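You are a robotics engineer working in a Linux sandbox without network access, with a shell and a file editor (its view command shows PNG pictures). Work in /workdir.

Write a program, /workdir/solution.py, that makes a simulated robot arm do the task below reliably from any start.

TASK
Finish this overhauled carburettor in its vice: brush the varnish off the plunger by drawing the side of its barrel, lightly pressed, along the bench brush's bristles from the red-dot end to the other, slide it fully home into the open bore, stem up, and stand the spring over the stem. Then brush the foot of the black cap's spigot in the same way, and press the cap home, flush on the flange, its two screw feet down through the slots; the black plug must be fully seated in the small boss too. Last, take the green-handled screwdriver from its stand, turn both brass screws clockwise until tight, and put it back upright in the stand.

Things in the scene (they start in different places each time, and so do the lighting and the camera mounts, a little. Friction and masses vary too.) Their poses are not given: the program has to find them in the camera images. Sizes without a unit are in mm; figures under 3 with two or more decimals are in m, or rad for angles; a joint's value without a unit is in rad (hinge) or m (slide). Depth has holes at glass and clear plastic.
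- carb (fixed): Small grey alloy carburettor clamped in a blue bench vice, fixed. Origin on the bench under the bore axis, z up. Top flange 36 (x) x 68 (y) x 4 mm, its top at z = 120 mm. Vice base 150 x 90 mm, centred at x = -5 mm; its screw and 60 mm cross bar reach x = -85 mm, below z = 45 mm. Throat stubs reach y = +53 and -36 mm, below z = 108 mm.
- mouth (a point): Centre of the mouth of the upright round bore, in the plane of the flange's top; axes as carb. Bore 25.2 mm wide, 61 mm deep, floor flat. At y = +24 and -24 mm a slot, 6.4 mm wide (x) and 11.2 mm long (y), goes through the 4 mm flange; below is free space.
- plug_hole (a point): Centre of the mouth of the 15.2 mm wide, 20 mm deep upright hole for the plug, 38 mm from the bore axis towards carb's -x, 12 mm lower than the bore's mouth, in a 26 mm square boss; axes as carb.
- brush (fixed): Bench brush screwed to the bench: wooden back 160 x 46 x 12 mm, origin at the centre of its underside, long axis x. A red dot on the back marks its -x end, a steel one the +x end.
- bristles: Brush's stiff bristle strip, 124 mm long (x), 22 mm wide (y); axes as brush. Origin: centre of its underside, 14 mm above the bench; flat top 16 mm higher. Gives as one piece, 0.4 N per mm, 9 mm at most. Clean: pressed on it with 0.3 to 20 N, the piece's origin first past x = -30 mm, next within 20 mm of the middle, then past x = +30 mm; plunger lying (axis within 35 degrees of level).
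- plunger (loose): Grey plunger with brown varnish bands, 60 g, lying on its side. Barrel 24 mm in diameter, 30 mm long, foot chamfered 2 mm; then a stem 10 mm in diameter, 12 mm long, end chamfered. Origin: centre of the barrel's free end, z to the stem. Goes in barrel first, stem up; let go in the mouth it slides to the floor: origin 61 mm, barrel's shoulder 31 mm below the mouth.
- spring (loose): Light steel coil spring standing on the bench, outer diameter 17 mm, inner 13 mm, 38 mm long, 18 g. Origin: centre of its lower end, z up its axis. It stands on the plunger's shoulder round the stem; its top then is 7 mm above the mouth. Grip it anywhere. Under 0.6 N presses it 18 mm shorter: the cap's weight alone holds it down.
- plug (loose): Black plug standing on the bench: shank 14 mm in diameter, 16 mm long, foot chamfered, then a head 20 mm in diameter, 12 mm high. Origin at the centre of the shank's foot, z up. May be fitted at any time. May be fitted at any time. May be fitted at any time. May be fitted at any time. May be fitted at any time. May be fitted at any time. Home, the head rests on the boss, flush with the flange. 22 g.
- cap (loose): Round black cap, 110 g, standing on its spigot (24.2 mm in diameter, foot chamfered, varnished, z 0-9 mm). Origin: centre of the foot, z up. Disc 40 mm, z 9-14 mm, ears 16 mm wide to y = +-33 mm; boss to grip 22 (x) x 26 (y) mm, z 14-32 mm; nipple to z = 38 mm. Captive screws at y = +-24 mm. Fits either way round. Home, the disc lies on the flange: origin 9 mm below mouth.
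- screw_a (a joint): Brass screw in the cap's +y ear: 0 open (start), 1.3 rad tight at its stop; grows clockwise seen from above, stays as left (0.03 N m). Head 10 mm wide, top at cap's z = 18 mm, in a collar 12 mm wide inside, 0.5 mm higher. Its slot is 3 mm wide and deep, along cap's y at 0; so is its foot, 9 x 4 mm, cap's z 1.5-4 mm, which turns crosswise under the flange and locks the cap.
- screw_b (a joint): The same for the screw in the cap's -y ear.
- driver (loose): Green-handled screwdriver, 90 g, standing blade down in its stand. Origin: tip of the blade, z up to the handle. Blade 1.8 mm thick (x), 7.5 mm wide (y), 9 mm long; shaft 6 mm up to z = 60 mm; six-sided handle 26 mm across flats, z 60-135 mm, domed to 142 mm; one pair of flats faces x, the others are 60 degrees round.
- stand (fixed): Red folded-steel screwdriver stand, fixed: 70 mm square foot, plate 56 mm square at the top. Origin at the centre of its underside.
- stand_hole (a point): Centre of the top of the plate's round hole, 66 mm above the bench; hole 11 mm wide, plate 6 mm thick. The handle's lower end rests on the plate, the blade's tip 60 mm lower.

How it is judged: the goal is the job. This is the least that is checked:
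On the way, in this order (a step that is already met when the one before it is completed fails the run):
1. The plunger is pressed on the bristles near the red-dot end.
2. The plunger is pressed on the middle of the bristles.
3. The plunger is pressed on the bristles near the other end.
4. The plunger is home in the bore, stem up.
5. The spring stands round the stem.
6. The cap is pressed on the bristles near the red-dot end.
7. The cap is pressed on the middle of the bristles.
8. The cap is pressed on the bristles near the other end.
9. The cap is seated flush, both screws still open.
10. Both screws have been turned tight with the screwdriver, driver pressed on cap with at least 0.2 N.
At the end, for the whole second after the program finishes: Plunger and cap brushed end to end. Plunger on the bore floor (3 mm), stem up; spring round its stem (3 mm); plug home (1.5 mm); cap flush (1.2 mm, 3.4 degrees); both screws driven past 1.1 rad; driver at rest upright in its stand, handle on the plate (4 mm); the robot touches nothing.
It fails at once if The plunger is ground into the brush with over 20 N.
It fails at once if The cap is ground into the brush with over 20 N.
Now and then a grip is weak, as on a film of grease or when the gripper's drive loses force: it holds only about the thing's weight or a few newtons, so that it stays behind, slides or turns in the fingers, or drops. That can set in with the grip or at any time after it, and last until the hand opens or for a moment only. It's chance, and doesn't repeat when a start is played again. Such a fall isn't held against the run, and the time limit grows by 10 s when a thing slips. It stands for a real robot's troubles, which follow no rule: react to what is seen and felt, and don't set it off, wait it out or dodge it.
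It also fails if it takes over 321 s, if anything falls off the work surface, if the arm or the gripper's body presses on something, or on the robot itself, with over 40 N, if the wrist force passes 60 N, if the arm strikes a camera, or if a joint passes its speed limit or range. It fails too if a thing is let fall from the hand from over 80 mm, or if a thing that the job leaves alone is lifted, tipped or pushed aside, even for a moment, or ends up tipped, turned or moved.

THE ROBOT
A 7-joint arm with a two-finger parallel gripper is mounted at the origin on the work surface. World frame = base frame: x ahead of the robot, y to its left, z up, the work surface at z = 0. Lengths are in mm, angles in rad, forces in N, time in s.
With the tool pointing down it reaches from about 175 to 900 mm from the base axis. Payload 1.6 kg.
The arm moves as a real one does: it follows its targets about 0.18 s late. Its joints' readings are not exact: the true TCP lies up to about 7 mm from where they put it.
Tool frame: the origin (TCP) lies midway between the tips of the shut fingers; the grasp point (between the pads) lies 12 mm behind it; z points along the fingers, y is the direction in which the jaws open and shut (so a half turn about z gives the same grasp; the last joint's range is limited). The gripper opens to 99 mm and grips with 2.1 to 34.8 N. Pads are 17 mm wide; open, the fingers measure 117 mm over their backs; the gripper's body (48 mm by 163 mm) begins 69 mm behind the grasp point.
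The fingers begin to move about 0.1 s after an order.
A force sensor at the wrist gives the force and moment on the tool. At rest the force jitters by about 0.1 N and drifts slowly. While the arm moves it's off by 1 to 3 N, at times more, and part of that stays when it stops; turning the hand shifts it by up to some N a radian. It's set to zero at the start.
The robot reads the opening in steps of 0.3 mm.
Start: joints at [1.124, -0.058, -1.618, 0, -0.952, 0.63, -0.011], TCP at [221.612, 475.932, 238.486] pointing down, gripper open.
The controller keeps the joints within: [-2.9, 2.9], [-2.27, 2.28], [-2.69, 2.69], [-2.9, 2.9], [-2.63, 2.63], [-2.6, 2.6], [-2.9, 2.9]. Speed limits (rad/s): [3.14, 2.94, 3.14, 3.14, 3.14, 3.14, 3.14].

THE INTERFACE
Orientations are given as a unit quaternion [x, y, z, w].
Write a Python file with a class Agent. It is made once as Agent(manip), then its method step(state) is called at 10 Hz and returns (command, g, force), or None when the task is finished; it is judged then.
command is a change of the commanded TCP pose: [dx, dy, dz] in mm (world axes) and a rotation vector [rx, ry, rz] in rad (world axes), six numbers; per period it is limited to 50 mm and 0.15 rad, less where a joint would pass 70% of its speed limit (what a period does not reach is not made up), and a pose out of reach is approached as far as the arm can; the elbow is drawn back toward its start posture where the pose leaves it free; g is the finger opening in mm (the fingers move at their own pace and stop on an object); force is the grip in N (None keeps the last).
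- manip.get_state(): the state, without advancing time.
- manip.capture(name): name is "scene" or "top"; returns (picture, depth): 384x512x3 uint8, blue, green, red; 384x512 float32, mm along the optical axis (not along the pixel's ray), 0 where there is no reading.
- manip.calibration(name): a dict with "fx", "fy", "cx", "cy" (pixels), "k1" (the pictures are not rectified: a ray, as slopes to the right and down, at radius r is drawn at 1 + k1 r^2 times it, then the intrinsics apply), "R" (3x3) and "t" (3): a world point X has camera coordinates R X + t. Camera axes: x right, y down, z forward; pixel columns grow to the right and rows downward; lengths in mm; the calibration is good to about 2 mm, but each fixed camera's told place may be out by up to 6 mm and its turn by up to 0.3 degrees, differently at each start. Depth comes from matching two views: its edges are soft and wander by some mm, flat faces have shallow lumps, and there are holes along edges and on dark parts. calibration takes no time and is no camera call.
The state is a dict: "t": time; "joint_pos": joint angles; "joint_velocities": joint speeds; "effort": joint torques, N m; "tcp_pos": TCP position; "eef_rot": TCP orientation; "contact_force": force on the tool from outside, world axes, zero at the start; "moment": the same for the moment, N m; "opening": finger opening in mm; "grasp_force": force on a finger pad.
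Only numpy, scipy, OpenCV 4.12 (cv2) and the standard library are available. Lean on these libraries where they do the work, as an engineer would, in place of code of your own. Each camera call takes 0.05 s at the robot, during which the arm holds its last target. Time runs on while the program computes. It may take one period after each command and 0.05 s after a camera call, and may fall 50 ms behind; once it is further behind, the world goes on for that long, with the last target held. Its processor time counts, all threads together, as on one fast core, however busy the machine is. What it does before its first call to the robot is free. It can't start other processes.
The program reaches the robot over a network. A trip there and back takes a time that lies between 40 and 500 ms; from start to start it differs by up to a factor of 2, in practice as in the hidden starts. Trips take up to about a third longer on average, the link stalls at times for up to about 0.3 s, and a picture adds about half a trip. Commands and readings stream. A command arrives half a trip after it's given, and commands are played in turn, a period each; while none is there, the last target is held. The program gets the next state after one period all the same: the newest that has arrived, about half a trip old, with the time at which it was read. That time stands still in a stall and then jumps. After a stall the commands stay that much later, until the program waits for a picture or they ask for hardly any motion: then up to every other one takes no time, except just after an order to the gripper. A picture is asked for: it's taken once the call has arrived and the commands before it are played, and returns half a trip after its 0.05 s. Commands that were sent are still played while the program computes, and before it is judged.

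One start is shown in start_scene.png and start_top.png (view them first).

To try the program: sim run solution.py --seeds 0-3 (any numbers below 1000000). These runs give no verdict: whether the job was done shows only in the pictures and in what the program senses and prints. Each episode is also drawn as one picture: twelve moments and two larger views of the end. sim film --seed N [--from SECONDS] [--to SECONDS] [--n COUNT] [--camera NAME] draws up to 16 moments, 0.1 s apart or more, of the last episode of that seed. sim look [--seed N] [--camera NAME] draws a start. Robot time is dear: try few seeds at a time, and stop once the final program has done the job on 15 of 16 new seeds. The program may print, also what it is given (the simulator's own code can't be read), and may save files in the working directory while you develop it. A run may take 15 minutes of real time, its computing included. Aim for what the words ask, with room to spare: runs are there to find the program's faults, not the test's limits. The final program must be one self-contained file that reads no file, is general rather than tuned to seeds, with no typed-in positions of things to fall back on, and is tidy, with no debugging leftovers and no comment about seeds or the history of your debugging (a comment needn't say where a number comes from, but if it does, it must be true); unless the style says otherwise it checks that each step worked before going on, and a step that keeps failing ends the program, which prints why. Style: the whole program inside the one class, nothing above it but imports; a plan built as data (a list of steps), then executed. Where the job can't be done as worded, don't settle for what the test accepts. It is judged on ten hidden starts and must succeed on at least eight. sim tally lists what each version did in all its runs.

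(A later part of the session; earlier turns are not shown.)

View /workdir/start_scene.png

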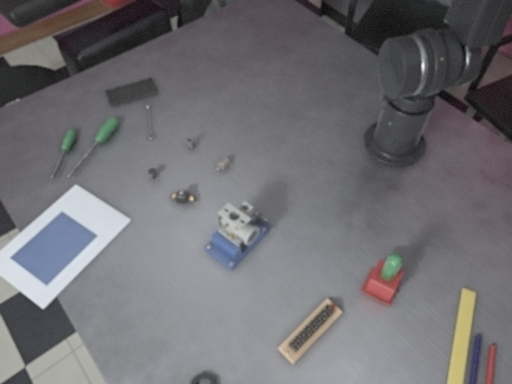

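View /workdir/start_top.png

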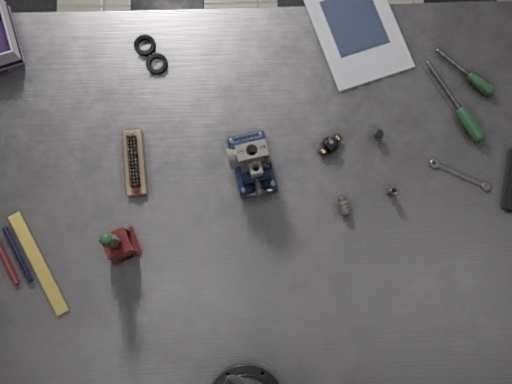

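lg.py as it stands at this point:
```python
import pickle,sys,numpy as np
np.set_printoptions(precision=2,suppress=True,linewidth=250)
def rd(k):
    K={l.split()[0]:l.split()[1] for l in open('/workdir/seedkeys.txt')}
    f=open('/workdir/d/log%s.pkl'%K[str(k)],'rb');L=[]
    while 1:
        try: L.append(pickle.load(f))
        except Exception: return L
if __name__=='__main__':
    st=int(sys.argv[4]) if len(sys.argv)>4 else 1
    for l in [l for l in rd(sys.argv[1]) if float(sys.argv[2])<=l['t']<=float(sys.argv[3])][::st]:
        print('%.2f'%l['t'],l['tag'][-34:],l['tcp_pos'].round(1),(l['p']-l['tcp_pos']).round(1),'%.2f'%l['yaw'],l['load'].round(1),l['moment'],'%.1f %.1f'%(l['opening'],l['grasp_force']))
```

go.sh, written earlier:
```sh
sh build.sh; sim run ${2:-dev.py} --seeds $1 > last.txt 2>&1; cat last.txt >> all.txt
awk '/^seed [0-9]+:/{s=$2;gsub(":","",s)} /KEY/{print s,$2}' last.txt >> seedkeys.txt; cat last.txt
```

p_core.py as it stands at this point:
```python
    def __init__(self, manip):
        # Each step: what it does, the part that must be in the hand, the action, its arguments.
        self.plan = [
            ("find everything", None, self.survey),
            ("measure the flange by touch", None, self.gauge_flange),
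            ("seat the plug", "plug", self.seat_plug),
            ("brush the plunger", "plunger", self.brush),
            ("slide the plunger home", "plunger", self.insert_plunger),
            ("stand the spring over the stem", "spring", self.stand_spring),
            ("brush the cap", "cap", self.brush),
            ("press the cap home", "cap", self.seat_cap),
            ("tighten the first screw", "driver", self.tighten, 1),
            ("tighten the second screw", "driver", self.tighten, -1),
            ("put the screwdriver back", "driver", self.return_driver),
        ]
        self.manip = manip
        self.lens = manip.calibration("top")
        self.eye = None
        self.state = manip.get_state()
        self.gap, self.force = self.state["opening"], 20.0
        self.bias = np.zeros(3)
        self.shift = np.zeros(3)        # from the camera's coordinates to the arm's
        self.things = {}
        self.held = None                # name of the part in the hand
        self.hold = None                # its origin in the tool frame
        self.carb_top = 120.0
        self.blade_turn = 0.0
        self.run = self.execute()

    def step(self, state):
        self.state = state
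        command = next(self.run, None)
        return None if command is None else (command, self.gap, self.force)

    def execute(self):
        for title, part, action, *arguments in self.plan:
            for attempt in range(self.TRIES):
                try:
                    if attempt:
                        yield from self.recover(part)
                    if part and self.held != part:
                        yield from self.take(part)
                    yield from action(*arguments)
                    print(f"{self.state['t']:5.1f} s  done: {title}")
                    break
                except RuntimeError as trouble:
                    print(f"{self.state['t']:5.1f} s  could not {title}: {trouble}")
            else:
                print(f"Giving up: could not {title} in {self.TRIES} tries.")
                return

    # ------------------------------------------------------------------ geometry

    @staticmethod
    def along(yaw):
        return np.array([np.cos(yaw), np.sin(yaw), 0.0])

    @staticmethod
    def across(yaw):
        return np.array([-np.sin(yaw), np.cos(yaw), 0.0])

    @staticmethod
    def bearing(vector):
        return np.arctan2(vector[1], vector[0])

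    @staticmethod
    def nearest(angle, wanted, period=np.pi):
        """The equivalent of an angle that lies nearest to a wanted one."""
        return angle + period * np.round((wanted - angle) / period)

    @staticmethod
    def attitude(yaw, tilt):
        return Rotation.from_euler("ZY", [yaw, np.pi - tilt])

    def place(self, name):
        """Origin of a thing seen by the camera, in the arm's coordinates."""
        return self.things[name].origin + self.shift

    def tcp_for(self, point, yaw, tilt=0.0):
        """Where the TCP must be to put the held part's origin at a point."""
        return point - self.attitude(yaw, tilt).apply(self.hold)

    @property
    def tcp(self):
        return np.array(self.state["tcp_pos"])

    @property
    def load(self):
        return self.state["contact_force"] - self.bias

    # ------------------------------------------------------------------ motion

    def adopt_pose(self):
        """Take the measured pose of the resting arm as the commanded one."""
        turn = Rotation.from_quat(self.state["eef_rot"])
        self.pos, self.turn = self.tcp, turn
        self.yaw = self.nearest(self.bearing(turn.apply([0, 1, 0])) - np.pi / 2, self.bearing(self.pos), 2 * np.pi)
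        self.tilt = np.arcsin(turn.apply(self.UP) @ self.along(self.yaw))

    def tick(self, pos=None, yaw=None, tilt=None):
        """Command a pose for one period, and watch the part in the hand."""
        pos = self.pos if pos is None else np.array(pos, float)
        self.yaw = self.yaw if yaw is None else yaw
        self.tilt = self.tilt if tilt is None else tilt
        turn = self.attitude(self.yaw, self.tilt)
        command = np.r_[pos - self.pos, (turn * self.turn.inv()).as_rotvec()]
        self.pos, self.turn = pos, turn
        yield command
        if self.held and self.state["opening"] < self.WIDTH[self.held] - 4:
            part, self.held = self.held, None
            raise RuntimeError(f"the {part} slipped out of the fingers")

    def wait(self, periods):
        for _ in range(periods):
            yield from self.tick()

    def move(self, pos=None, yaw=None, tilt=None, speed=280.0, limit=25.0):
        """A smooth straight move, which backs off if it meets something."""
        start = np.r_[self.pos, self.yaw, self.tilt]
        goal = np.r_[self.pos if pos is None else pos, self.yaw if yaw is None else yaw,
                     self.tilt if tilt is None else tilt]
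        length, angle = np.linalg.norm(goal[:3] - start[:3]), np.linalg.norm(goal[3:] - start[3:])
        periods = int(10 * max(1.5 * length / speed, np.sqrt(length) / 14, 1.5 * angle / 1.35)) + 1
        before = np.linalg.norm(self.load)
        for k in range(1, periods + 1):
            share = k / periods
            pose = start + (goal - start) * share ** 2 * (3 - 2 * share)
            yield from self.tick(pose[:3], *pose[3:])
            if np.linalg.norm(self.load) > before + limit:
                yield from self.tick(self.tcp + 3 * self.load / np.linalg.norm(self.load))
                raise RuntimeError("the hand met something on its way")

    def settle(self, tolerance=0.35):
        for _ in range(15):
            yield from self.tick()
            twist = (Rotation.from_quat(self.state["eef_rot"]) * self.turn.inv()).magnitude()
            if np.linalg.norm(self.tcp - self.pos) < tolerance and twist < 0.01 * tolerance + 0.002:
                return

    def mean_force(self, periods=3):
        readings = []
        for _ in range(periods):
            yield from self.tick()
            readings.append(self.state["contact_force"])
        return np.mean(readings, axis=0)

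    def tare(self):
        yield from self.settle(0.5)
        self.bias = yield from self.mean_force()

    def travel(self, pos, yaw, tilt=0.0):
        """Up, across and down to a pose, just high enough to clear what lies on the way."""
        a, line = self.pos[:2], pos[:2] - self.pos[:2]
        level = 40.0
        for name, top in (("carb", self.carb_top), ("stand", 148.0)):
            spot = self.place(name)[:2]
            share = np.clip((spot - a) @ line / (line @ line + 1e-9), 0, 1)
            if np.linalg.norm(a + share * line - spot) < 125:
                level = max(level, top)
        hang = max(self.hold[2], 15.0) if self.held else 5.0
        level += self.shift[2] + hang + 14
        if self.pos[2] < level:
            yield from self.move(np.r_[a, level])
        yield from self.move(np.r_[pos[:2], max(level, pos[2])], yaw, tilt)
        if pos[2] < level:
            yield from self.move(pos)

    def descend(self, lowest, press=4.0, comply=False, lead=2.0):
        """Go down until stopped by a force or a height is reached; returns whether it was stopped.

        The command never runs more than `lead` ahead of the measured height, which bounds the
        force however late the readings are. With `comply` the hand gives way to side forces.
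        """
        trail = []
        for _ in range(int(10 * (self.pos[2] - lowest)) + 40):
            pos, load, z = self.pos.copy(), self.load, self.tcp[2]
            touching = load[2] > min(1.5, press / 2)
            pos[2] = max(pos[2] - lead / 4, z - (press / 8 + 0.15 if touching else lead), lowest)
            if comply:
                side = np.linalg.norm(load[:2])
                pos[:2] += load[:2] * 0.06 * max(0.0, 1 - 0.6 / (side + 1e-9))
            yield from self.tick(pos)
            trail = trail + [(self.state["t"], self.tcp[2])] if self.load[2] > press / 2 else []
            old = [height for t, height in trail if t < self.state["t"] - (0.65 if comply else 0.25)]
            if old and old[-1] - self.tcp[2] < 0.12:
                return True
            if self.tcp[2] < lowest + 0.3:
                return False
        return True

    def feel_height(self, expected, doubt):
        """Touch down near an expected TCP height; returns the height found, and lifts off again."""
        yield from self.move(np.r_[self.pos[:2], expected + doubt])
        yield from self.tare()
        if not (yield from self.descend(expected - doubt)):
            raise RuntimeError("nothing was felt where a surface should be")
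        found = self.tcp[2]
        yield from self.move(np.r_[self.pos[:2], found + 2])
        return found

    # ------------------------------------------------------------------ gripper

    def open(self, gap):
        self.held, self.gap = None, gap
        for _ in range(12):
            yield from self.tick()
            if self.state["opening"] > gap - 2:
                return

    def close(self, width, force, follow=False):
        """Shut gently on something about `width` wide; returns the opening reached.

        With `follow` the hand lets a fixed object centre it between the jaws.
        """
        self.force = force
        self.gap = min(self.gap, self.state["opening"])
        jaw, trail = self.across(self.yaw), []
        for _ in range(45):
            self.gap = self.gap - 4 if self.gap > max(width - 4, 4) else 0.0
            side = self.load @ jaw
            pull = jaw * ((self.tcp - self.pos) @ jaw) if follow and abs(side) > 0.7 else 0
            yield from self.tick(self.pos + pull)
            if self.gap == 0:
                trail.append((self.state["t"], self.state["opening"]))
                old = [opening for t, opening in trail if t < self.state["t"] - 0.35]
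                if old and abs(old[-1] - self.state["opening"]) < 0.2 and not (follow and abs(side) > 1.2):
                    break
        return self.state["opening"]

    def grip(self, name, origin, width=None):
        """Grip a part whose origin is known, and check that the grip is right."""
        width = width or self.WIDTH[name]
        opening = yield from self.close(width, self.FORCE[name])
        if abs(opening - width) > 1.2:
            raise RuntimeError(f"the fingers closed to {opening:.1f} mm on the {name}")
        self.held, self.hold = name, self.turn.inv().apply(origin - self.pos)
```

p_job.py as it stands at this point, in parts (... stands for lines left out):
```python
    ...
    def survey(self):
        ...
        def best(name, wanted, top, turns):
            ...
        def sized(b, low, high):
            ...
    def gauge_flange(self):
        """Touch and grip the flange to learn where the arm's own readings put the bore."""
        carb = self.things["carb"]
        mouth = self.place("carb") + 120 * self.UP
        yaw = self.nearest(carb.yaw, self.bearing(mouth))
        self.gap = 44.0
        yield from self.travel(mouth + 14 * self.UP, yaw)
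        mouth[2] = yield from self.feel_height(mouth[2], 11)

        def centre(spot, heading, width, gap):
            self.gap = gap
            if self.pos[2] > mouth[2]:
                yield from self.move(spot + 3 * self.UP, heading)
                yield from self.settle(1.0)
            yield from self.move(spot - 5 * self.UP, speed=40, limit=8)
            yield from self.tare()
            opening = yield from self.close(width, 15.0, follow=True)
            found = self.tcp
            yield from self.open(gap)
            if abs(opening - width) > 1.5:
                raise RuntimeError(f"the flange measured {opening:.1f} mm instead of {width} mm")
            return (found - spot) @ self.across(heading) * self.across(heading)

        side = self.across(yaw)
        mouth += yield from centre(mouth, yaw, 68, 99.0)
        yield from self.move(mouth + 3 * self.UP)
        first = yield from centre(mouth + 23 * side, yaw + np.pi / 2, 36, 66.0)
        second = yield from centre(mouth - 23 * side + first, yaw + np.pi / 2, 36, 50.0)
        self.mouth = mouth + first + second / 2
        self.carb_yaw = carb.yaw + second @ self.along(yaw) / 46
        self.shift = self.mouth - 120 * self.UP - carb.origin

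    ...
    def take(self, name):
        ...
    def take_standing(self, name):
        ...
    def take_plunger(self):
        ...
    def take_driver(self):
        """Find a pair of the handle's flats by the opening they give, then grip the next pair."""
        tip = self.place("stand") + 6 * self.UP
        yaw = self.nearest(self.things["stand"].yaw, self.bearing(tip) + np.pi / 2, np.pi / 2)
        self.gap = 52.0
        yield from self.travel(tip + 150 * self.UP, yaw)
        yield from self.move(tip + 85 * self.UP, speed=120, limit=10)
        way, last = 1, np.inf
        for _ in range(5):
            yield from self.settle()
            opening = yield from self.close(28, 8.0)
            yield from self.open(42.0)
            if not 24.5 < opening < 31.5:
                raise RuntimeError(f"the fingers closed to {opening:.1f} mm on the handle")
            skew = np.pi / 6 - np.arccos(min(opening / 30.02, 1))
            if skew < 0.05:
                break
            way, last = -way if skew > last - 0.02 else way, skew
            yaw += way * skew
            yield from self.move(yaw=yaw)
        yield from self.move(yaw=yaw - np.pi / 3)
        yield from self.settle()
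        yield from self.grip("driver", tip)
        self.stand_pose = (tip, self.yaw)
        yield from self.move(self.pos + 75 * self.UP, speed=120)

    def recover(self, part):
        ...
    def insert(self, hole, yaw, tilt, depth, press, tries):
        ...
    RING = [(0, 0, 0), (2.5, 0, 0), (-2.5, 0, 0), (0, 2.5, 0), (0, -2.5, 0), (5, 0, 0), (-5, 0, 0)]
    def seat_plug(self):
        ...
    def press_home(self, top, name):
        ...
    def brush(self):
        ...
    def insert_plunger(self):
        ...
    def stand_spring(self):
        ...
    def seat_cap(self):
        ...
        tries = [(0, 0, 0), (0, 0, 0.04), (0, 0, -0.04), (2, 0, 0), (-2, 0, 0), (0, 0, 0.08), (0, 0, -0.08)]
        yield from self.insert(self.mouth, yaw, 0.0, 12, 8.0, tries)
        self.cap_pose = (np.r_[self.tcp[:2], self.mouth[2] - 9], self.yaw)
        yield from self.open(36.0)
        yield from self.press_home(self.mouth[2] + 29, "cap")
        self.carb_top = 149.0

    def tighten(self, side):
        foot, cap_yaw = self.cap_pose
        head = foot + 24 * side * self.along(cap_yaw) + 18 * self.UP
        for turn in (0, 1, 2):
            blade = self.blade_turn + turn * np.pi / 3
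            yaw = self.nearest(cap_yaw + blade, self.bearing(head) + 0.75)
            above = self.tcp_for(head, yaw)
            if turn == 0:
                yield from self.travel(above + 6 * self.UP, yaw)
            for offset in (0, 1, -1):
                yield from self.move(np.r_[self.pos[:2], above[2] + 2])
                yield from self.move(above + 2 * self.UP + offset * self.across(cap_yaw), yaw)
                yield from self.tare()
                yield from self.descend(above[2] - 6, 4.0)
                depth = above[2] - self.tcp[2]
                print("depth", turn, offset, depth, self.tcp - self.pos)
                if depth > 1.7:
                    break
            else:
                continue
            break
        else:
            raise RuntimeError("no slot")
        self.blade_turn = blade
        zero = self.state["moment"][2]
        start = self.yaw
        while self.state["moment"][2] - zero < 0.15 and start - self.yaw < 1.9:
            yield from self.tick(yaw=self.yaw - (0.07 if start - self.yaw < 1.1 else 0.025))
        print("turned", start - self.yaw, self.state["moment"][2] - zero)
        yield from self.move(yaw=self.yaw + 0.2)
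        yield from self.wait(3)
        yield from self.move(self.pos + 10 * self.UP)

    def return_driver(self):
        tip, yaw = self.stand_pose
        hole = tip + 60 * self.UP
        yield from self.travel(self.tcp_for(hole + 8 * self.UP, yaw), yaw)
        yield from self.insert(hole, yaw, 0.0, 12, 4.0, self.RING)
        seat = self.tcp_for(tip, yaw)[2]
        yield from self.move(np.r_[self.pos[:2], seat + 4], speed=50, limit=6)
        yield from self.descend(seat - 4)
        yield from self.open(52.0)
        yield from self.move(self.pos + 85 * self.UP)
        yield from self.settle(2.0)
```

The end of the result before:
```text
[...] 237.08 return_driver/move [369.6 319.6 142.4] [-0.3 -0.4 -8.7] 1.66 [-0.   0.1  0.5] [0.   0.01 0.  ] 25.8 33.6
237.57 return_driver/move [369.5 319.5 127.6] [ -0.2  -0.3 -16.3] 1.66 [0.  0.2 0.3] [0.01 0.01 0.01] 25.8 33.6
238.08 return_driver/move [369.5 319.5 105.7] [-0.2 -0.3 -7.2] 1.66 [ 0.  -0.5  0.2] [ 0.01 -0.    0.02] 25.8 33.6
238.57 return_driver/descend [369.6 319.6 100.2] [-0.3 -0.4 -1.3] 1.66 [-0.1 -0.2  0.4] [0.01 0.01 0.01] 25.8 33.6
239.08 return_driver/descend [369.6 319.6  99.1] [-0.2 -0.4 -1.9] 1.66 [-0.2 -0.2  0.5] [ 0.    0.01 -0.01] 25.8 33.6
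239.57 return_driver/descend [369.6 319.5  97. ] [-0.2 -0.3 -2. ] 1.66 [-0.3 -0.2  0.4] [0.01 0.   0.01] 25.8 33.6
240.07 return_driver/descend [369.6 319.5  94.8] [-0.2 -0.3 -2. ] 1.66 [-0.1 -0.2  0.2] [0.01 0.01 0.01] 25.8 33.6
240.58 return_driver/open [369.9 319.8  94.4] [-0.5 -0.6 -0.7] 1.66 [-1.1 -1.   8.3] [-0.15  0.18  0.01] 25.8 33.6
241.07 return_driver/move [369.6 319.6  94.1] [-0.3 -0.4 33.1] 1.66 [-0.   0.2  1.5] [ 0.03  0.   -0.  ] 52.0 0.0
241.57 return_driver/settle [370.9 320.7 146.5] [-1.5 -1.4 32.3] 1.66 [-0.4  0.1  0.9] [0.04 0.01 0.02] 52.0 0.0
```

```bash
cd /workdir; cat > mz.py <<'E'
from lg import *
L=rd(sys.argv[1]);prev=''
for i,l in enumerate(L):
    if l['tag'].endswith(sys.argv[2]) and not prev.endswith(sys.argv[2]):
        j=i
        while L[j]['tag'].endswith(sys.argv[2]): j+=1
        q0=l['joint_pos'][6];print('t',l['t'])
        print(' '.join('%.2f:%.0f/%.0f'%(x['joint_pos'][6]-q0,1000*x['moment'][2],1000*x['effort'][6]) for x in L[i-3:j+8]))
    prev=l['tag']
E
python3 mz.py 0 tighten; python3 lg.py 0 68 78 3; python3 lg.py 0 83 88 3;  python3 lg.py 0 158 166 3
```

```text
t 184.9833
0.00:13/-41 0.00:6/-18 0.00:5/-49 0.00:5/-33 0.00:-1/-29 0.01:11/76 0.04:12/95 0.10:10/63 0.17:6/67 0.24:-8/71 0.31:15/73 0.37:15/86 0.43:28/88 0.51:37/99 0.59:32/96 0.65:42/124 0.72:41/113 0.80:43/110 0.86:36/114 0.94:31/94 1.00:48/111 1.07:38/85 1.10:41/70 1.10:41/70 1.14:49/113 1.19:25/108 1.20:46/101 1.22:40/95 1.25:33/81 1.27:31/101 1.30:41/111 1.32:39/90 1.35:45/132 1.37:31/88 1.39:32/110 1.42:28/81 1.45:37/100 1.47:30/98 1.49:32/104 1.52:47/98 1.55:40/120 1.57:34/87 1.60:34/104 1.62:43/127 1.63:34/87 1.67:35/113 1.70:42/125 1.72:38/108 1.74:41/111 1.77:47/101 1.79:42/133 1.82:34/108 1.85:50/98 1.87:51/88 1.89:31/73 1.89:24/-58 1.85:47/-34 1.78:13/-37 1.74:24/-32
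t 197.8833
-0.00:14/10 0.00:-13/-8 -0.00:4/-5 0.00:3/-22 -0.00:-5/-53 0.00:12/20 0.02:-5/107 0.06:7/75 0.13:9/66 0.20:-8/66 0.26:4/78 0.32:20/107 0.40:22/74 0.48:41/104 0.55:40/101 0.61:28/95 0.68:37/111 0.76:46/96 0.83:39/99 0.90:33/76 0.97:36/116 1.03:41/115 1.09:31/104 1.13:35/91 1.16:35/91 1.19:26/101 1.21:46/111 1.24:33/94 1.26:33/118 1.29:44/116 1.31:27/95 1.34:35/102 1.36:39/97 1.39:22/96 1.41:34/100 1.44:34/106 1.46:43/125 1.49:44/90 1.51:41/121 1.54:53/110 1.56:38/109 1.59:31/129 1.61:24/95 1.64:51/75 1.66:32/90 1.69:43/108 1.71:36/96 1.74:38/89 1.76:29/110 1.79:50/77 1.81:38/107 1.84:48/110 1.86:36/98 1.89:39/91 1.90:43/-22 1.85:31/-68 1.79:30/-51 1.75:25/-31 1.73:25/-55
68.08 brush/travel/move [537.9 274.4 150.6] [ -0.2   0.5 -70.7] 0.11 [-0.4  0.3 -0.6] [ 0.06 -0.49 -0.01] 23.4 29.7
68.38 brush/travel/move [538.1 275.1 112.4] [ -0.4  -0.3 -65.9] 0.11 [-0.2  0.  -0.6] [ 0.04 -0.51  0.03] 23.4 29.7
68.67 brush/tare/settle [537.3 275.   60.8] [  0.4  -0.1 -14.3] 0.11 [ 0.3  0.3 -1.1] [ 0.06 -0.54  0.02] 23.4 29.7
68.98 brush/tare/settle [538.1 275.3  47.7] [-0.4 -0.4 -1.2] 0.11 [-0.2  0.3 -0.7] [ 0.05 -0.51  0.01] 23.4 29.7
69.28 brush/tare/settle [538.1 275.3  47.3] [-0.5 -0.5 -0.8] 0.11 [-0.2  0.3 -0.7] [ 0.05 -0.51  0.02] 23.4 29.7
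69.58 brush/tare/settle [538.1 275.3  47.1] [-0.4 -0.4 -0.6] 0.11 [-0.1  0.2 -0.6] [ 0.05 -0.51  0.01] 23.4 29.7
69.88 brush/tare/settle [538.  275.3  47. ] [-0.3 -0.4 -0.6] 0.11 [-0.1  0.3 -0.8] [ 0.06 -0.51  0.02] 23.4 29.7
70.18 brush/tare/mean_force [537.9 275.2  46.9] [-0.2 -0.4 -0.5] 0.11 [ 0.   0.4 -0.8] [ 0.05 -0.52  0.  ] 23.4 29.7
70.47 brush [537.9 275.2  46.8] [-0.2 -0.4 -1.9] 0.11 [-0.   0.1  0.1] [ 0.05 -0.51  0.01] 23.4 29.7
70.78 brush [537.8 275.2  45.9] [-0.1 -0.3 -2.4] 0.11 [-0.3 -0.1  0.2] [ 0.05 -0.5   0.02] 23.4 29.7
71.08 brush [537.8 275.2  44.3] [-0.1 -0.3 -2.3] 0.11 [ 0.  0. -0.] [ 0.05 -0.5   0.01] 23.4 29.7
71.38 brush [537.9 275.2  42.7] [-0.2 -0.3 -2.3] 0.11 [-0.   0.   0.2] [ 0.05 -0.52  0.01] 23.4 29.7
71.68 brush [537.9 275.2  41.2] [-0.2 -0.4 -2.3] 0.11 [-0.1 -0.1  0.1] [ 0.05 -0.51  0.01] 23.4 29.7
71.98 brush [537.9 275.2  39.8] [-0.2 -0.4 -2.4] 0.11 [ 0.1 -0.1  0.6] [ 0.03 -0.46  0.03] 23.4 29.7
72.28 brush [537.9 275.2  38.4] [-0.2 -0.4 -2.4] 0.11 [0.4 0.1 1.1] [ 0.02 -0.41  0.02] 23.4 29.7
72.58 brush/wait [537.9 275.2  36.9] [-0.2 -0.4 -0.3] 0.11 [ 0.2 -0.   1.8] [ 0.03 -0.34  0.03] 23.4 29.7
72.88 brush/wait [537.9 275.2  36.4] [-0.2 -0.4  0.2] 0.11 [ 0.3 -0.   2. ] [ 0.03 -0.31 -0.  ] 23.4 29.7
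73.17 brush/move [537.9 275.2  36.7] [ 3.6  0.1 -0.1] 0.11 [-0.4 -0.1  1.8] [ 0.02 -0.25  0.01] 23.4 29.7
73.47 brush/move [539.9 275.8  37.6] [11.6  0.6 -1. ] 0.11 [-0.4 -0.3  1.6] [ 0.01 -0.28  0.02] 23.4 29.7
73.78 brush/move [549.1 276.8  37.1] [16.8  1.3 -0.5] 0.11 [-0.6  0.3  1.8] [ 0.04 -0.24  0.01] 23.4 29.7
74.08 brush/move [562.8 278.1  37. ] [19.7  1.9 -0.4] 0.11 [-0.4 -0.1  2. ] [ 0.02 -0.24 -0.  ] 23.4 29.7
74.38 brush/move [578.5 279.9  37. ] [21.   2.  -0.4] 0.11 [-0.8 -0.5  1.7] [ 0.02 -0.24  0.01] 23.4 29.7
74.68 brush/move [593.1 281.5  36.2] [21.7  2.2  0.3] 0.11 [-0.5 -0.1  1.8] [ 0.02 -0.2   0.  ] 23.4 29.7
74.97 brush/move [606.7 283.2  37.5] [19.8  1.9 -0.9] 0.11 [-0.9 -0.   1.5] [ 0.04 -0.27  0.  ] 23.4 29.7
75.27 brush/move [619.9 284.4  36.7] [12.7  1.3 -0.1] 0.11 [-0.6  0.2  1.9] [ 0.02 -0.21  0.  ] 23.4 29.7
75.58 brush/settle [629.9 285.7  36.9] [ 3.1  0.1 -0.3] 0.11 [-0.3 -0.   1.9] [ 0.01 -0.23 -0.  ] 23.4 29.7
75.88 brush/mean_force [633.1 286.1  37.1] [-0.1 -0.3 -0.5] 0.11 [-0.4 -0.1  2. ] [ 0.01 -0.24  0.  ] 23.4 29.7
76.17 brush/move [633.4 286.1  37. ] [-0.4 -0.4  7. ] 0.11 [-0.2  0.4  1.9] [ 0.08 -0.26 -0.02] 23.4 29.7
76.47 brush/tare/settle [633.3 286.   38. ] [-0.3 -0.2  8.6] 0.11 [-0.1  0.2  1.1] [ 0.06 -0.39 -0.01] 23.4 29.7
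76.78 brush/tare/settle [633.7 286.   46.8] [-0.7 -0.2 -0.2] 0.11 [-0.2 -0.1  0.1] [ 0.05 -0.52  0.01] 23.4 29.7
77.08 brush/tare/mean_force [633.3 285.9  46.6] [-0.2 -0.1 -0.1] 0.11 [-0.2 -0.  -0. ] [ 0.06 -0.51  0.01] 23.4 29.7
77.38 insert_plunger/travel/move [633.3 286.1  47. ] [-0.2 -0.3 16.1] 0.11 [ 0.1 -0.   0. ] [ 0.06 -0.51 -0.  ] 23.4 29.7
77.67 insert_plunger/travel/move [633.1 286.1  48.8] [-0.  -0.3 70.2] 0.11 [-0.1  0.1 -0.5] [ 0.05 -0.54  0.01] 23.4 29.7
77.98 insert_plunger/travel/move [633.1 286.8  88.1] [-0.  -1.  64.3] 0.11 [ 0.2 -0.1 -0.2] [ 0.06 -0.52  0.  ] 23.4 29.7
83.08 sert_plunger/insert/insert/descend [548.5  -5.3 143.8] [-0.2 -0.4 -2. ] -0.01 [ 0.   0.1 -0. ] [-0.01  0.46  0.01] 23.4 29.7
83.38 sert_plunger/insert/insert/descend [548.5  -5.3 142.9] [-0.3 -0.4 -2. ] -0.01 [ 0.1  0.  -0. ] [-0.02  0.46 -0.01] 23.4 29.7
83.68 sert_plunger/insert/insert/descend [548.4  -5.3 142.1] [-0.2 -0.4 -2. ] -0.01 [-0.1  0.2  0.1] [-0.01  0.45 -0.  ] 23.4 29.7
83.97 sert_plunger/insert/insert/descend [548.5  -5.3 141.3] [-0.2 -0.4 -2. ] -0.01 [0.2 0.2 0.1] [-0.02  0.46  0.01] 23.4 29.7
84.28 sert_plunger/insert/insert/descend [548.6  -5.3 140.6] [-0.3 -0.4 -2. ] -0.01 [ 0.1  0.1 -0. ] [-0.01  0.46 -0.  ] 23.4 29.7
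84.58 sert_plunger/insert/insert/descend [548.6  -5.3 140. ] [-0.3 -0.4 -2. ] -0.01 [-0.3  0.2  0.1] [-0.03  0.49 -0.02] 23.4 29.7
84.87 sert_plunger/insert/insert/descend [548.5  -5.3 139.2] [-0.3 -0.4 -2. ] -0.01 [-0.1  0.1  0.1] [-0.03  0.47 -0.02] 23.4 29.7
85.17 sert_plunger/insert/insert/descend [548.5  -5.3 138.4] [-0.2 -0.4 -2. ] -0.01 [-0.   0.   0.1] [-0.02  0.48 -0.01] 23.4 29.7
85.48 sert_plunger/insert/insert/descend [548.5  -5.3 137.6] [-0.2 -0.4 -2. ] -0.01 [-0.1 -0.  -0. ] [-0.02  0.47 -0.02] 23.4 29.7
85.78 sert_plunger/insert/insert/descend [548.5  -5.3 136.8] [-0.2 -0.4 -2. ] -0.01 [-0.1  0.   0. ] [-0.03  0.47 -0.01] 23.4 29.7
86.08 sert_plunger/insert/insert/descend [548.4  -5.3 135.9] [-0.2 -0.4 -2. ] -0.01 [-0.1  0.1 -0.1] [-0.03  0.47 -0.01] 23.4 29.7
86.14 sert_plunger/insert/insert/descend [548.4  -5.3 135.6] [-0.2 -0.4 -2. ] -0.01 [-0.1  0.1 -0.2] [-0.03  0.46 -0.02] 23.4 29.7
86.68 sert_plunger/insert/insert/descend [548.3  -5.3 134. ] [-0.  -0.4 -0.5] -0.01 [ 0.1  0.1 -0. ] [-0.    0.46  0.  ] 23.4 29.7
86.98 sert_plunger/insert/insert/descend [548.4  -5.4 133.9] [-0.2 -0.3 -0.4] -0.01 [-0.3  0.   0. ] [-0.04  0.48 -0.02] 23.4 29.7
87.28 sert_plunger/insert/insert/descend [548.5  -5.4 133.8] [-0.2 -0.3 -0.4] -0.01 [-0.5 -0.   0. ] [-0.05  0.54 -0.03] 23.4 29.7
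87.58 insert_plunger/open [548.4  -5.4 133.7] [-0.1 -0.3 -0.3] -0.01 [-0.3 -0.3 -0.1] [-0.04  0.49 -0.04] 23.4 29.7
87.88 insert_plunger/open [548.5  -5.3 133.9] [-0.2 -0.4 -0.4] -0.01 [-0.   0.   0.6] [-0.02  0.38  0.  ] 29.1 0.0
158.08 take/take_driver/close/close [372.1 319.8  94.9] [-0.2 -0.4 -0.5] 2.70 [-1.1 -0.7  0.2] [ 0.02  0.04 -0.01] 26.4 7.9
158.38 take/take_driver/open [372.1 319.8  94.9] [-0.2 -0.4 -0.5] 2.70 [-1.  -0.8  0.1] [-0.03  0.02 -0.  ] 26.7 0.7
158.68 take/take_driver/move [372.  319.8  94.9] [-0.2 -0.4 -0.4] 2.62 [-1.  -0.7  0.1] [-0.01  0.04  0.01] 41.9 0.0
158.97 take/take_driver/move [372.  319.8  94.9] [-0.2 -0.4 -0.4] 2.31 [-1.2 -0.5  0.2] [-0.01  0.03  0.01] 41.9 0.0
159.28 take/take_driver/move [372.  319.7  94.9] [-0.1 -0.3 -0.4] 1.93 [-1.7  0.   0.1] [ 0.    0.02 -0.01] 41.9 0.0
159.57 take/take_driver/move [371.9 319.7  94.9] [-0.1 -0.3 -0.5] 1.68 [-0.1 -0.3 -0.5] [ 0.    0.02 -0.  ] 41.9 0.0
159.88 take/take_driver/settle [371.9 319.6  94.9] [-0.  -0.2 -0.4] 1.66 [-0.3 -0.2 -0.2] [0.   0.01 0.01] 41.9 0.0
160.18 take/take_driver/settle [371.9 319.7  94.9] [-0.  -0.3 -0.4] 1.66 [-0.4  0.1  0.2] [ 0.01  0.01 -0.  ] 41.9 0.0
160.47 take/take_driver/settle [372.  319.8  94.9] [-0.1 -0.4 -0.5] 1.66 [-0.3  0.   0.1] [ 0.01  0.01 -0.  ] 41.9 0.0
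160.78 take/take_driver/settle [372.  319.9  94.9] [-0.1 -0.4 -0.5] 1.66 [-0.4 -0.1  0.1] [0.02 0.   0.  ] 41.9 0.0
161.07 take/take_driver/settle [372.  319.8  94.9] [-0.2 -0.4 -0.5] 1.66 [-0.3  0.   0.1] [0.01 0.01 0.01] 41.9 0.0
161.38 take/take_driver/grip/close/close [372.  319.8  94.9] [-0.2 -0.3 -0.4] 1.66 [-0.3 -0.1  0.2] [ 0.01 -0.   -0.  ] 41.9 0.0
161.59 take/take_driver/grip/close/close [372.  319.8  94.9] [-0.2 -0.4 -0.4] 1.66 [-0.4  0.1  0.2] [0.02 0.02 0.01] 36.7 0.0
161.98 take/take_driver/grip/close/close [371.1 319.5  94.8] [ 0.7 -0.1 -0.3] 1.66 [-6.2  1.1  0.5] [0.22 1.24 0.01] 26.1 23.2
162.28 take/take_driver/grip/close/close [370.9 319.3  94.6] [ 0.9  0.1 -0.2] 1.66 [-2.5 -0.2  2.2] [-0.01  0.47  0.  ] 26.1 33.2
162.57 take/take_driver/move [370.9 319.3  94.6] [ 0.9  0.1 16. ] 1.66 [-2.6 -0.3  2. ] [-0.01  0.46  0.  ] 26.1 33.2
162.88 take/take_driver/move [370.9 319.2  98.9] [ 0.9  0.2 44.2] 1.66 [-2.4 -0.6 -2. ] [0.   0.38 0.  ] 26.1 33.2
163.18 take/take_driver/move [371.5 319.8 126.3] [ 0.3 -0.3 41. ] 1.66 [-4.1 -0.1 -1.5] [-0.01  0.77  0.01] 26.1 33.3
163.48 tighten/travel/move [372.9 320.4 157. ] [-1.  -1.  28.6] 1.66 [-0.   0.4 -0.7] [0.02 0.   0.  ] 25.8 33.3
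163.78 tighten/travel/move [372.5 319.6 171.6] [-0.7 -0.2 63.6] 1.66 [-0.4  0.5 -1.6] [ 0.02  0.01 -0.  ] 25.8 33.3
164.08 tighten/travel/move [372.6 320.  210.3] [ 0.7 -3.  41.2] 1.65 [-1.3  0.5 -1.4] [0.01 0.02 0.01] 25.8 33.3
164.38 tighten/travel/move [372.9 320.2 248.3] [ 19.8 -35.4   3.1] 1.60 [-0.4  0.4 -0.6] [0.03 0.01 0.01] 25.8 33.3
164.68 tighten/travel/move [381.1 304.9 251.4] [ 46.7 -78.3  -0. ] 1.51 [-1.1  0.6 -1.5] [0.05 0.01 0.  ] 25.8 33.3
164.97 tighten/travel/move [407.6 260.7 251.9] [  62.4 -104.4   -0.5] 1.41 [-0.4  0.3 -0.3] [ 0.02  0.01 -0.  ] 25.8 33.3
165.28 tighten/travel/move [445.9 196.  251.8] [  65.  -107.5   -0.3] 1.30 [-0.7 -0.1 -0.3] [ 0.01 -0.01 -0.01] 25.8 33.3
165.58 tighten/travel/move [489.2 123.9 251.8] [ 52.5 -86.7  -0.3] 1.22 [-0.4 -0.4 -1.2] [ 0.   -0.01  0.01] 25.8 33.3
165.88 tighten/travel/move [524.9  63.9 251.5] [ 29.  -46.9  -0. ] 1.19 [ 0.8  0.7 -0.7] [-0.01 -0.03  0.01] 25.8 33.3
```

```bash
cd /workdir; python3 - <<'E'
s=open('p_core.py').read()
s=s.replace("speed=280.0","speed=380.0")
s=s.replace("""            if np.linalg.norm(self.tcp - self.pos) < tolerance and twist < 0.01 * tolerance + 0.002:
                return
""","""            if np.linalg.norm(self.tcp - self.pos) < tolerance and twist < 0.01 * tolerance + 0.002:
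                return
""")
s=s.replace("""            if self.tcp[2] < lowest + 0.3:""","""            if self.tcp[2] < lowest + 0.5:""")
s=s.replace("not (follow and abs(side) > 1.2)","not (follow and abs(side) > 3)")
open('p_core.py','w').write(s)
s=open('p_job.py').read()
s=s.replace("""        yield from self.travel(mouth + 14 * self.UP, yaw)
""","""        yield from self.travel(mouth + 11 * self.UP, yaw)
        yield from self.wait(13)
        self.adopt_pose()
""")
a=s.index("    def tighten");b=s.index("    def return_driver")
s=s[:a]+'''    def find_slot(self, head, cap_yaw):
        """Peck at a screw's head until the blade drops into the slot.

        The handle's six flats leave three ways the blade may lie in the hand; each is tried.
        """
        across = self.across(cap_yaw)
        turns = [0] if self.blade_known else [0, np.pi / 3, -np.pi / 3]
        pecks = [(self.blade_turn + turn, self.blade_shift + offset)
                 for offsets in ((0, -0.9, 0.9), (1.8, -1.8), (2.7, -2.7)) for turn in turns for offset in offsets]
        top = None
        for turn, offset in pecks:
            yaw = self.nearest(cap_yaw + turn, self.bearing(head) + 1.05)
            spot = self.tcp_for(head + offset * across, yaw)
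            if top is None:
                yield from self.travel(spot + 3 * self.UP, yaw)
                yield from self.tare()
                top = spot[2]
            else:
                yield from self.move(np.r_[self.pos[:2], top + 1.2])
                yield from self.move(np.r_[spot[:2], top + 1.2], yaw)
                yield from self.settle(0.3)
            yield from self.descend(top - 6, 4.0)
            depth = top - self.tcp[2]
            print("depth", turn, offset, depth)
            if not -2.5 < depth < 4.5:
                raise RuntimeError("the blade does not meet the screw at the right height")
            if depth > 1.9:
                self.blade_known, self.blade_turn, self.blade_shift = True, turn, offset
                return
        raise RuntimeError("the blade does not find the slot")

    def tighten(self, side):
        foot, cap_yaw = self.cap_pose
        yield from self.find_slot(foot + 24 * side * self.along(cap_yaw) + 18 * self.UP, cap_yaw)
        zero = self.state["moment"][2]
        start = self.yaw
        while self.state["moment"][2] - zero < 0.15 and start - self.yaw < 2.6:
            yield from self.tick(yaw=self.yaw - (0.07 if start - self.yaw < 1.4 else 0.035))
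        print("turned", start - self.yaw, self.state["moment"][2] - zero)
        yield from self.move(yaw=self.yaw + 0.2)
        yield from self.wait(3)
        yield from self.move(self.pos + 10 * self.UP)

'''+s[b:]
s=s.replace("""        self.stand_pose = (tip, self.yaw)
""","""        self.stand_pose = (tip, self.yaw)
        self.blade_known, self.blade_turn, self.blade_shift = False, 0.0, 0.0
""")
open('p_job.py','w').write(s)
E
sh go.sh 1-3; for s in 1 2 3; do python3 mz.py $s tighten; done
```

```text
seed 1: ran (182.91 s, 0.24 s of it while the program computed)
  peaks (forces smoothed over 0.04 s; joint_speed as a share of its limit): {'wrist_N': 12.63, 'joint_speed': 0.55}
  printed:
    KEY 13064
      0.7 s  done: find everything
       7.6 height err 3.32
       10.4 close 68.0 -> 67.7  f 15/14.9 yaw 21 d [-0.1 -0.  -0.2] [ 0.8 -2.3 -1.8]
       15.7 close 36.0 -> 35.9  f 15/15.0 yaw 111 d [ 0.  -0.1  0.1] [ 0.4 -1.4  1.4]
       19.4 close 36.0 -> 35.9  f 15/15.0 yaw 111 d [-0. -0. -0.] [ 1.2  0.2 -0.9]
       shift [ 5.2 -0.1  3.3] dyaw 0.36 mouth [535.7  59.3 123.3] standyaw 1
     19.7 s  done: measure the flange by touch
       25.0 close 20.0 -> 19.6  f 12/12.0 yaw 9 d [-0.1 -0.1 -0. ] [-0.3 -0.6  1.7]
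       28.9 close 20.0 -> 19.0  f 20/20.0 yaw -81 d [-0.1 -0.  -0. ] [-1.   0.2  0.1]
       37.7 insert 16.02 [  0.3   0.  -16. ] [-1.1 -0.1  8. ]
       40.9 height err -0.11
     40.9 s  done: seat the plug
       46.8 height err -1.96
       48.7 close 24.0 -> 23.4  f 30/29.8 yaw -32 d [-0.2 -0.  -0.1] [ 0.  -0.  -0.2]
     60.3 s  done: brush the plunger
       66.9 insert 9.16 [-0.1 -0.  -9.2] [ 0.1  0.1 -0.1]
     69.0 s  done: slide the plunger home
       73.6 close 17.0 -> 16.9  f 12/12.0 yaw 18 d [-0.1 -0.  -0. ] [0.3 0.1 0.8]
       77.5 close 17.0 -> 16.3  f 15/15.0 yaw -72 d [-0.1  0.  -0. ] [-0.1  0.7  0.7]
       86.2 close 17.0 -> 0.5  f 8/0.0 yaw -72 d [-0.1 -0.  -0. ] [-0.1  0.8  0.8]
     86.2 s  done: stand the spring over the stem
       90.5 close 26.0 -> 25.8  f 12/12.0 yaw -53 d [ 0. -0.  0.] [0.3 0.6 2.1]
       94.5 close 22.0 -> 21.8  f 32/32.0 yaw 37 d [ 0.  -0.2 -0. ] [0.4 0.2 0.9]
    105.4 s  done: brush the cap
       113.0 insert 8.87 [ 0.4  0.  -8.9] [-1.9  0.   9.9]
       116.3 height err -0.14
    116.3 s  done: press the cap home
       121.2 close 28.0 -> 26.1  f 8/2.6 yaw 91 d [-0.1  0.  -0.1] [-0.3 -0.4  0.2]
       124.4 close 26.0 -> 25.8  f 34/33.9 yaw 31 d [-0.5  0.4  0. ] [-1.4  0.4  0.5]
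    depth 0.0 0.0 0.3496308789370062
    depth 0.0 -0.9 0.3471755069398057
    depth 0.0 0.9 0.3383193715714583
    depth 1.0471975511965976 0.0 0.2813282205353005
    depth 1.0471975511965976 -0.9 0.3528360314746237
    depth 1.0471975511965976 0.9 0.3257359433192448
    depth -1.0471975511965976 0.0 2.963335495442635
    turned 2.624999999999999 0.06494950911770712
    155.3 s  done: tighten the first screw
    depth -1.0471975511965976 0.0 3.028191265369429
    turned 2.624999999999999 0.03925836978329095
    168.2 s  done: tighten the second screw
       175.9 insert 11.78 [ -0.5   0.4 -11.8] [-0.7  0.3  0.1]
    181.5 s  done: put the screwdriver back
seed 2: ran (154.16 s, 0.22 s of it while the program computed)
  peaks (forces smoothed over 0.04 s; joint_speed as a share of its limit): {'wrist_N': 12.59, 'joint_speed': 0.53}
  printed:
    KEY 2765
      0.8 s  done: find everything
       7.9 height err 3.37
       10.7 close 68.0 -> 68.0  f 15/15.1 yaw -19 d [ 0.   0.  -0.3] [-0.4  2.1 -0.5]
       15.9 close 36.0 -> 35.9  f 15/15.0 yaw 71 d [-0.6  0.2 -0.1] [-1.  -0.3  0.7]
       20.1 close 36.0 -> 35.9  f 15/15.0 yaw 71 d [ 0. -0.  0.] [ 2.6 -0.3 -1.4]
       shift [0.9 3.4 3.4] dyaw 0.99 mouth [519.8  -3.  123.4] standyaw 69
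     20.5 s  done: measure the flange by touch
       25.3 close 20.0 -> 19.6  f 12/12.0 yaw 15 d [-0. -0. -0.] [-0.1 -0.4  0. ]
       29.6 close 20.0 -> 19.6  f 20/4.0 yaw -75 d [-0.1 -0.  -0. ] [-0.5 -0.2 -0.1]
       37.9 insert 17.93 [ -0.   -0.  -17.9] [0.4 0.1 0.7]
       41.0 height err -0.19
     41.0 s  done: seat the plug
       46.9 height err -1.92
       49.0 close 24.0 -> 23.1  f 30/30.0 yaw -32 d [-0.1 -0.  -0.1] [-0.  0.  0.]
     60.4 s  done: brush the plunger
       67.2 insert 9.37 [-0.  -0.1 -9.4] [ 0.1 -1.1  0.2]
     69.3 s  done: slide the plunger home
       73.8 close 17.0 -> 16.3  f 12/12.0 yaw 8 d [-0.1  0.1 -0.1] [0.2 0.  1.2]
       77.6 close 17.0 -> 16.0  f 15/15.0 yaw -82 d [-0. -0. -0.] [-0.1  0.2  0.9]
       86.2 close 17.0 -> 0.5  f 8/0.0 yaw -82 d [-0.1 -0.  -0. ] [0.  0.3 0.7]
     86.2 s  done: stand the spring over the stem
       92.0 close 26.0 -> 25.8  f 12/12.0 yaw 54 d [ 0.  -0.1  0.1] [ 0.6 -0.   2.3]
       96.2 close 22.0 -> 21.8  f 32/32.0 yaw -36 d [ 0. -0. -0.] [-0.1  0.3  0.9]
    106.5 s  done: brush the cap
    152.8 s  could not press the cap home: the cap does not enter
    152.8 s  could not press the cap home: no recovery
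    152.8 s  could not press the cap home: no recovery
    152.8 s  could not press the cap home: no recovery
    152.8 s  could not press the cap home: no recovery
    Giving up: could not press the cap home in 5 tries.
seed 3: ran (189.16 s, 0.2 s of it while the program computed)
  peaks (forces smoothed over 0.04 s; joint_speed as a share of its limit): {'wrist_N': 10.72, 'joint_speed': 0.51}
  printed:
    KEY 31810
      0.6 s  done: find everything
       7.7 height err 3.31
       10.5 close 68.0 -> 67.7  f 15/15.0 yaw 4 d [-0.   0.  -0.2] [ 0.3  2.  -1.9]
       15.9 close 36.0 -> 35.9  f 15/15.0 yaw 94 d [ 0.  -0.   0.1] [ 1.6 -0.9  0.4]
       20.0 close 36.0 -> 35.9  f 15/15.0 yaw 94 d [-0. -0.  0.] [-0.5  1.4  0.8]
       shift [1.9 3.2 3.3] dyaw 0.60 mouth [508.5  -9.  123.3] standyaw -1
     20.4 s  done: measure the flange by touch
       25.3 close 20.0 -> 19.6  f 12/12.0 yaw 17 d [-0. -0. -0.] [ 0.1 -0.1 -0.1]
       29.1 close 20.0 -> 19.0  f 20/20.0 yaw -73 d [-0.1  0.  -0. ] [-0.1 -0.5 -0.3]
       37.6 insert 16.15 [  0.4  -0.1 -16.2] [-0.9  0.1  8. ]
       40.8 height err -0.15
     40.8 s  done: seat the plug
       46.5 height err -2.02
       48.4 close 24.0 -> 23.1  f 30/30.0 yaw -26 d [-0.  0. -0.] [ 0.3  0.1 -0.2]
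     60.1 s  done: brush the plunger
       67.3 insert 9.32 [-0.  -0.1 -9.3] [ 0.1 -1.1  0.3]
     69.5 s  done: slide the plunger home
       74.1 close 17.0 -> 16.9  f 12/12.0 yaw 8 d [-0.1  0.  -0.1] [ 0.  -0.1  1.1]
       78.0 close 17.0 -> 16.3  f 15/15.0 yaw -82 d [-0. -0. -0.] [-0.3 -0.3  0.6]
       86.6 close 17.0 -> 0.5  f 8/0.0 yaw -82 d [-0.1 -0.  -0. ] [-0.4 -0.1  0.4]
     86.6 s  done: stand the spring over the stem
       90.7 close 26.0 -> 25.8  f 12/12.0 yaw -57 d [ 0.1 -0.1  0.1] [ 0.4 -0.2  2.5]
       95.0 close 22.0 -> 21.8  f 32/32.0 yaw 33 d [ 0.1 -0.  -0. ] [-0.3  0.2  0.9]
    106.3 s  done: brush the cap
       113.6 insert 8.82 [ 0.6 -0.1 -8.8] [-1.8  0.2  9.7]
       117.2 height err -0.19
    117.2 s  done: press the cap home
       122.0 close 28.0 -> 29.4  f 8/8.0 yaw 89 d [-0.  0. -0.] [-0.4  0.4  0.2]
       124.3 close 28.0 -> 28.6  f 8/8.0 yaw 107 d [-0.1 -0.  -0.1] [-0.2 -0.2 -0.4]
       126.5 close 28.0 -> 26.7  f 8/8.0 yaw 120 d [-0.1  0.  -0. ] [-0.5  0.1  0.1]
       129.6 close 26.0 -> 26.1  f 34/34.0 yaw 60 d [-0.1 -0.  -0. ] [-0.4  0.3  0.3]
    depth 0.0 0.0 0.3858849967705851
    depth 0.0 -0.9 0.36571469171806825
    depth 0.0 0.9 0.35142610644331285
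    depth 1.0471975511965976 0.0 0.3007844854402322
    depth 1.0471975511965976 -0.9 0.3617374037613672
    depth 1.0471975511965976 0.9 0.36442172554797025
    depth -1.0471975511965976 0.0 2.9290617193704236
    turned 2.6249999999999982 0.0677322824517211
    158.1 s  done: tighten the first screw
    depth -1.0471975511965976 0.0 0.16494718987596002
    depth -1.0471975511965976 -0.9 0.017677075056724334
    depth -1.0471975511965976 0.9 2.9898999520642917
    turned 2.6249999999999982 -0.0021890183762226303
    174.7 s  done: tighten the second screw
       183.2 insert 11.58 [ -0.4   0.3 -11.6] [-0.4  0.3  0.2]
    187.8 s  done: put the screwdriver back
seed 1 drawn, picture: /workdir/pics/film_25_1.png
seed 2 drawn, picture: /workdir/pics/film_25_2.png
seed 3 drawn, picture: /workdir/pics/film_25_3.png
3 run
t 148.8833
-0.00:-1/-57 -0.00:7/-11 0.00:3/-29 0.00:-10/-36 -0.00:5/-66 0.00:-4/82 0.04:-2/85 0.09:-15/88 0.15:7/95 0.22:11/79 0.30:17/71 0.36:27/83 0.43:23/86 0.50:31/103 0.57:36/113 0.64:42/122 0.71:27/114 0.78:36/127 0.85:32/112 0.92:40/103 0.99:30/113 1.06:29/105 1.12:36/106 1.20:34/96 1.27:42/122 1.34:35/103 1.40:39/97 1.43:34/102 1.48:18/85 1.51:41/105 1.55:40/109 1.58:36/104 1.61:33/119 1.65:35/111 1.68:40/124 1.72:39/97 1.75:47/91 1.79:42/79 1.83:50/119 1.86:34/89 1.90:40/129 1.93:56/152 1.97:41/136 2.00:61/111 2.03:54/126 2.07:76/123 2.10:83/117 2.14:79/152 2.17:85/150 2.21:82/130 2.25:69/119 2.28:86/149 2.31:80/103 2.35:92/157 2.38:64/150 2.42:64/113 2.45:58/125 2.49:85/119 2.53:55/73 2.56:47/107 2.59:-0/55 2.58:32/-109 2.54:8/-74 2.48:7/-59 2.44:17/-45 2.43:15/-78
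t 161.7833
0.00:0/-7 -0.00:17/-6 -0.00:5/-25 0.00:-4/-10 -0.00:-5/-29 -0.00:1/-6 0.02:5/90 0.06:4/87 0.13:12/85 0.20:8/84 0.26:19/77 0.34:15/107 0.39:17/115 0.48:38/107 0.55:39/108 0.62:32/108 0.68:38/84 0.76:30/75 0.82:21/95 0.89:32/108 0.97:29/105 1.04:42/123 1.11:44/109 1.17:27/77 1.24:39/116 1.32:46/88 1.37:39/88 1.42:52/101 1.46:42/102 1.50:34/97 1.53:29/96 1.57:41/103 1.60:31/113 1.63:49/98 1.67:28/90 1.70:43/84 1.74:41/84 1.78:38/78 1.81:34/76 1.85:17/91 1.88:38/99 1.91:56/95 1.95:46/121 1.99:40/89 2.02:37/95 2.06:50/85 2.09:53/87 2.13:46/102 2.16:57/90 2.19:37/102 2.23:45/71 2.26:48/70 2.30:40/96 2.33:26/94 2.37:38/73 2.41:7/61 2.44:23/77 2.47:23/86 2.51:35/107 2.55:36/48 2.58:26/49 2.59:24/-90 2.56:8/-90 2.50:7/-62 2.46:15/-79 2.43:8/-75
t 151.675
0.00:-3/-46 0.00:-15/-79 0.00:-5/-50 0.00:-2/-45 0.00:9/-19 0.01:-3/51 0.05:-1/69 0.11:-6/62 0.11:6/78 0.23:-2/79 0.28:-15/60 0.35:13/94 0.42:29/49 0.49:22/75 0.55:29/98 0.63:28/120 0.70:42/105 0.77:18/83 0.84:42/103 0.91:28/98 0.98:31/112 1.04:39/94 1.12:33/111 1.19:25/140 1.26:28/112 1.33:25/112 1.38:28/94 1.43:25/81 1.47:27/71 1.50:25/123 1.54:29/88 1.57:32/106 1.61:21/82 1.64:18/97 1.68:29/93 1.71:31/109 1.75:30/105 1.78:27/113 1.82:23/103 1.85:25/117 1.89:35/114 1.92:35/87 1.96:34/111 1.99:44/113 2.03:50/78 2.06:46/97 2.10:53/118 2.13:58/115 2.17:53/145 2.20:53/138 2.24:55/124 2.27:59/96 2.31:53/153 2.34:74/116 2.38:60/145 2.41:72/147 2.45:43/111 2.48:51/105 2.52:66/116 2.55:54/130 2.59:57/76 2.59:40/-30 2.55:37/-40 2.49:50/-14 2.45:50/-27 2.43:50/-2
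t 168.275
-0.00:-15/-61 -0.00:-1/-52 -0.00:2/-60 0.00:-1/-81 0.00:-16/-98 0.01:1/84 0.05:14/77 0.11:14/90 0.18:6/67 0.25:-13/36 0.32:2/89 0.39:15/78 0.46:19/107 0.53:36/120 0.60:27/74 0.67:46/105 0.74:12/115 0.80:15/113 0.88:20/75 0.95:24/134 1.02:22/104 1.09:33/81 1.14:23/132 1.14:23/132 1.29:23/97 1.33:38/123 1.38:17/67 1.42:30/118 1.46:23/96 1.50:34/83 1.53:17/94 1.57:30/93 1.60:23/93 1.64:32/126 1.67:29/81 1.70:43/90 1.74:44/84 1.78:41/92 1.81:26/99 1.85:19/124 1.88:34/93 1.92:20/103 1.95:41/124 1.99:49/108 2.02:45/121 2.06:62/138 2.09:52/146 2.13:58/119 2.16:53/120 2.20:55/147 2.23:60/118 2.27:56/136 2.30:74/133 2.34:72/149 2.37:69/138 2.41:53/125 2.44:50/150 2.48:7/71 2.51:-3/67 2.55:1/85 2.58:5/75 2.59:5/-110 2.56:-6/-88 2.50:-2/-45 2.45:10/-69 2.43:9/-68
```

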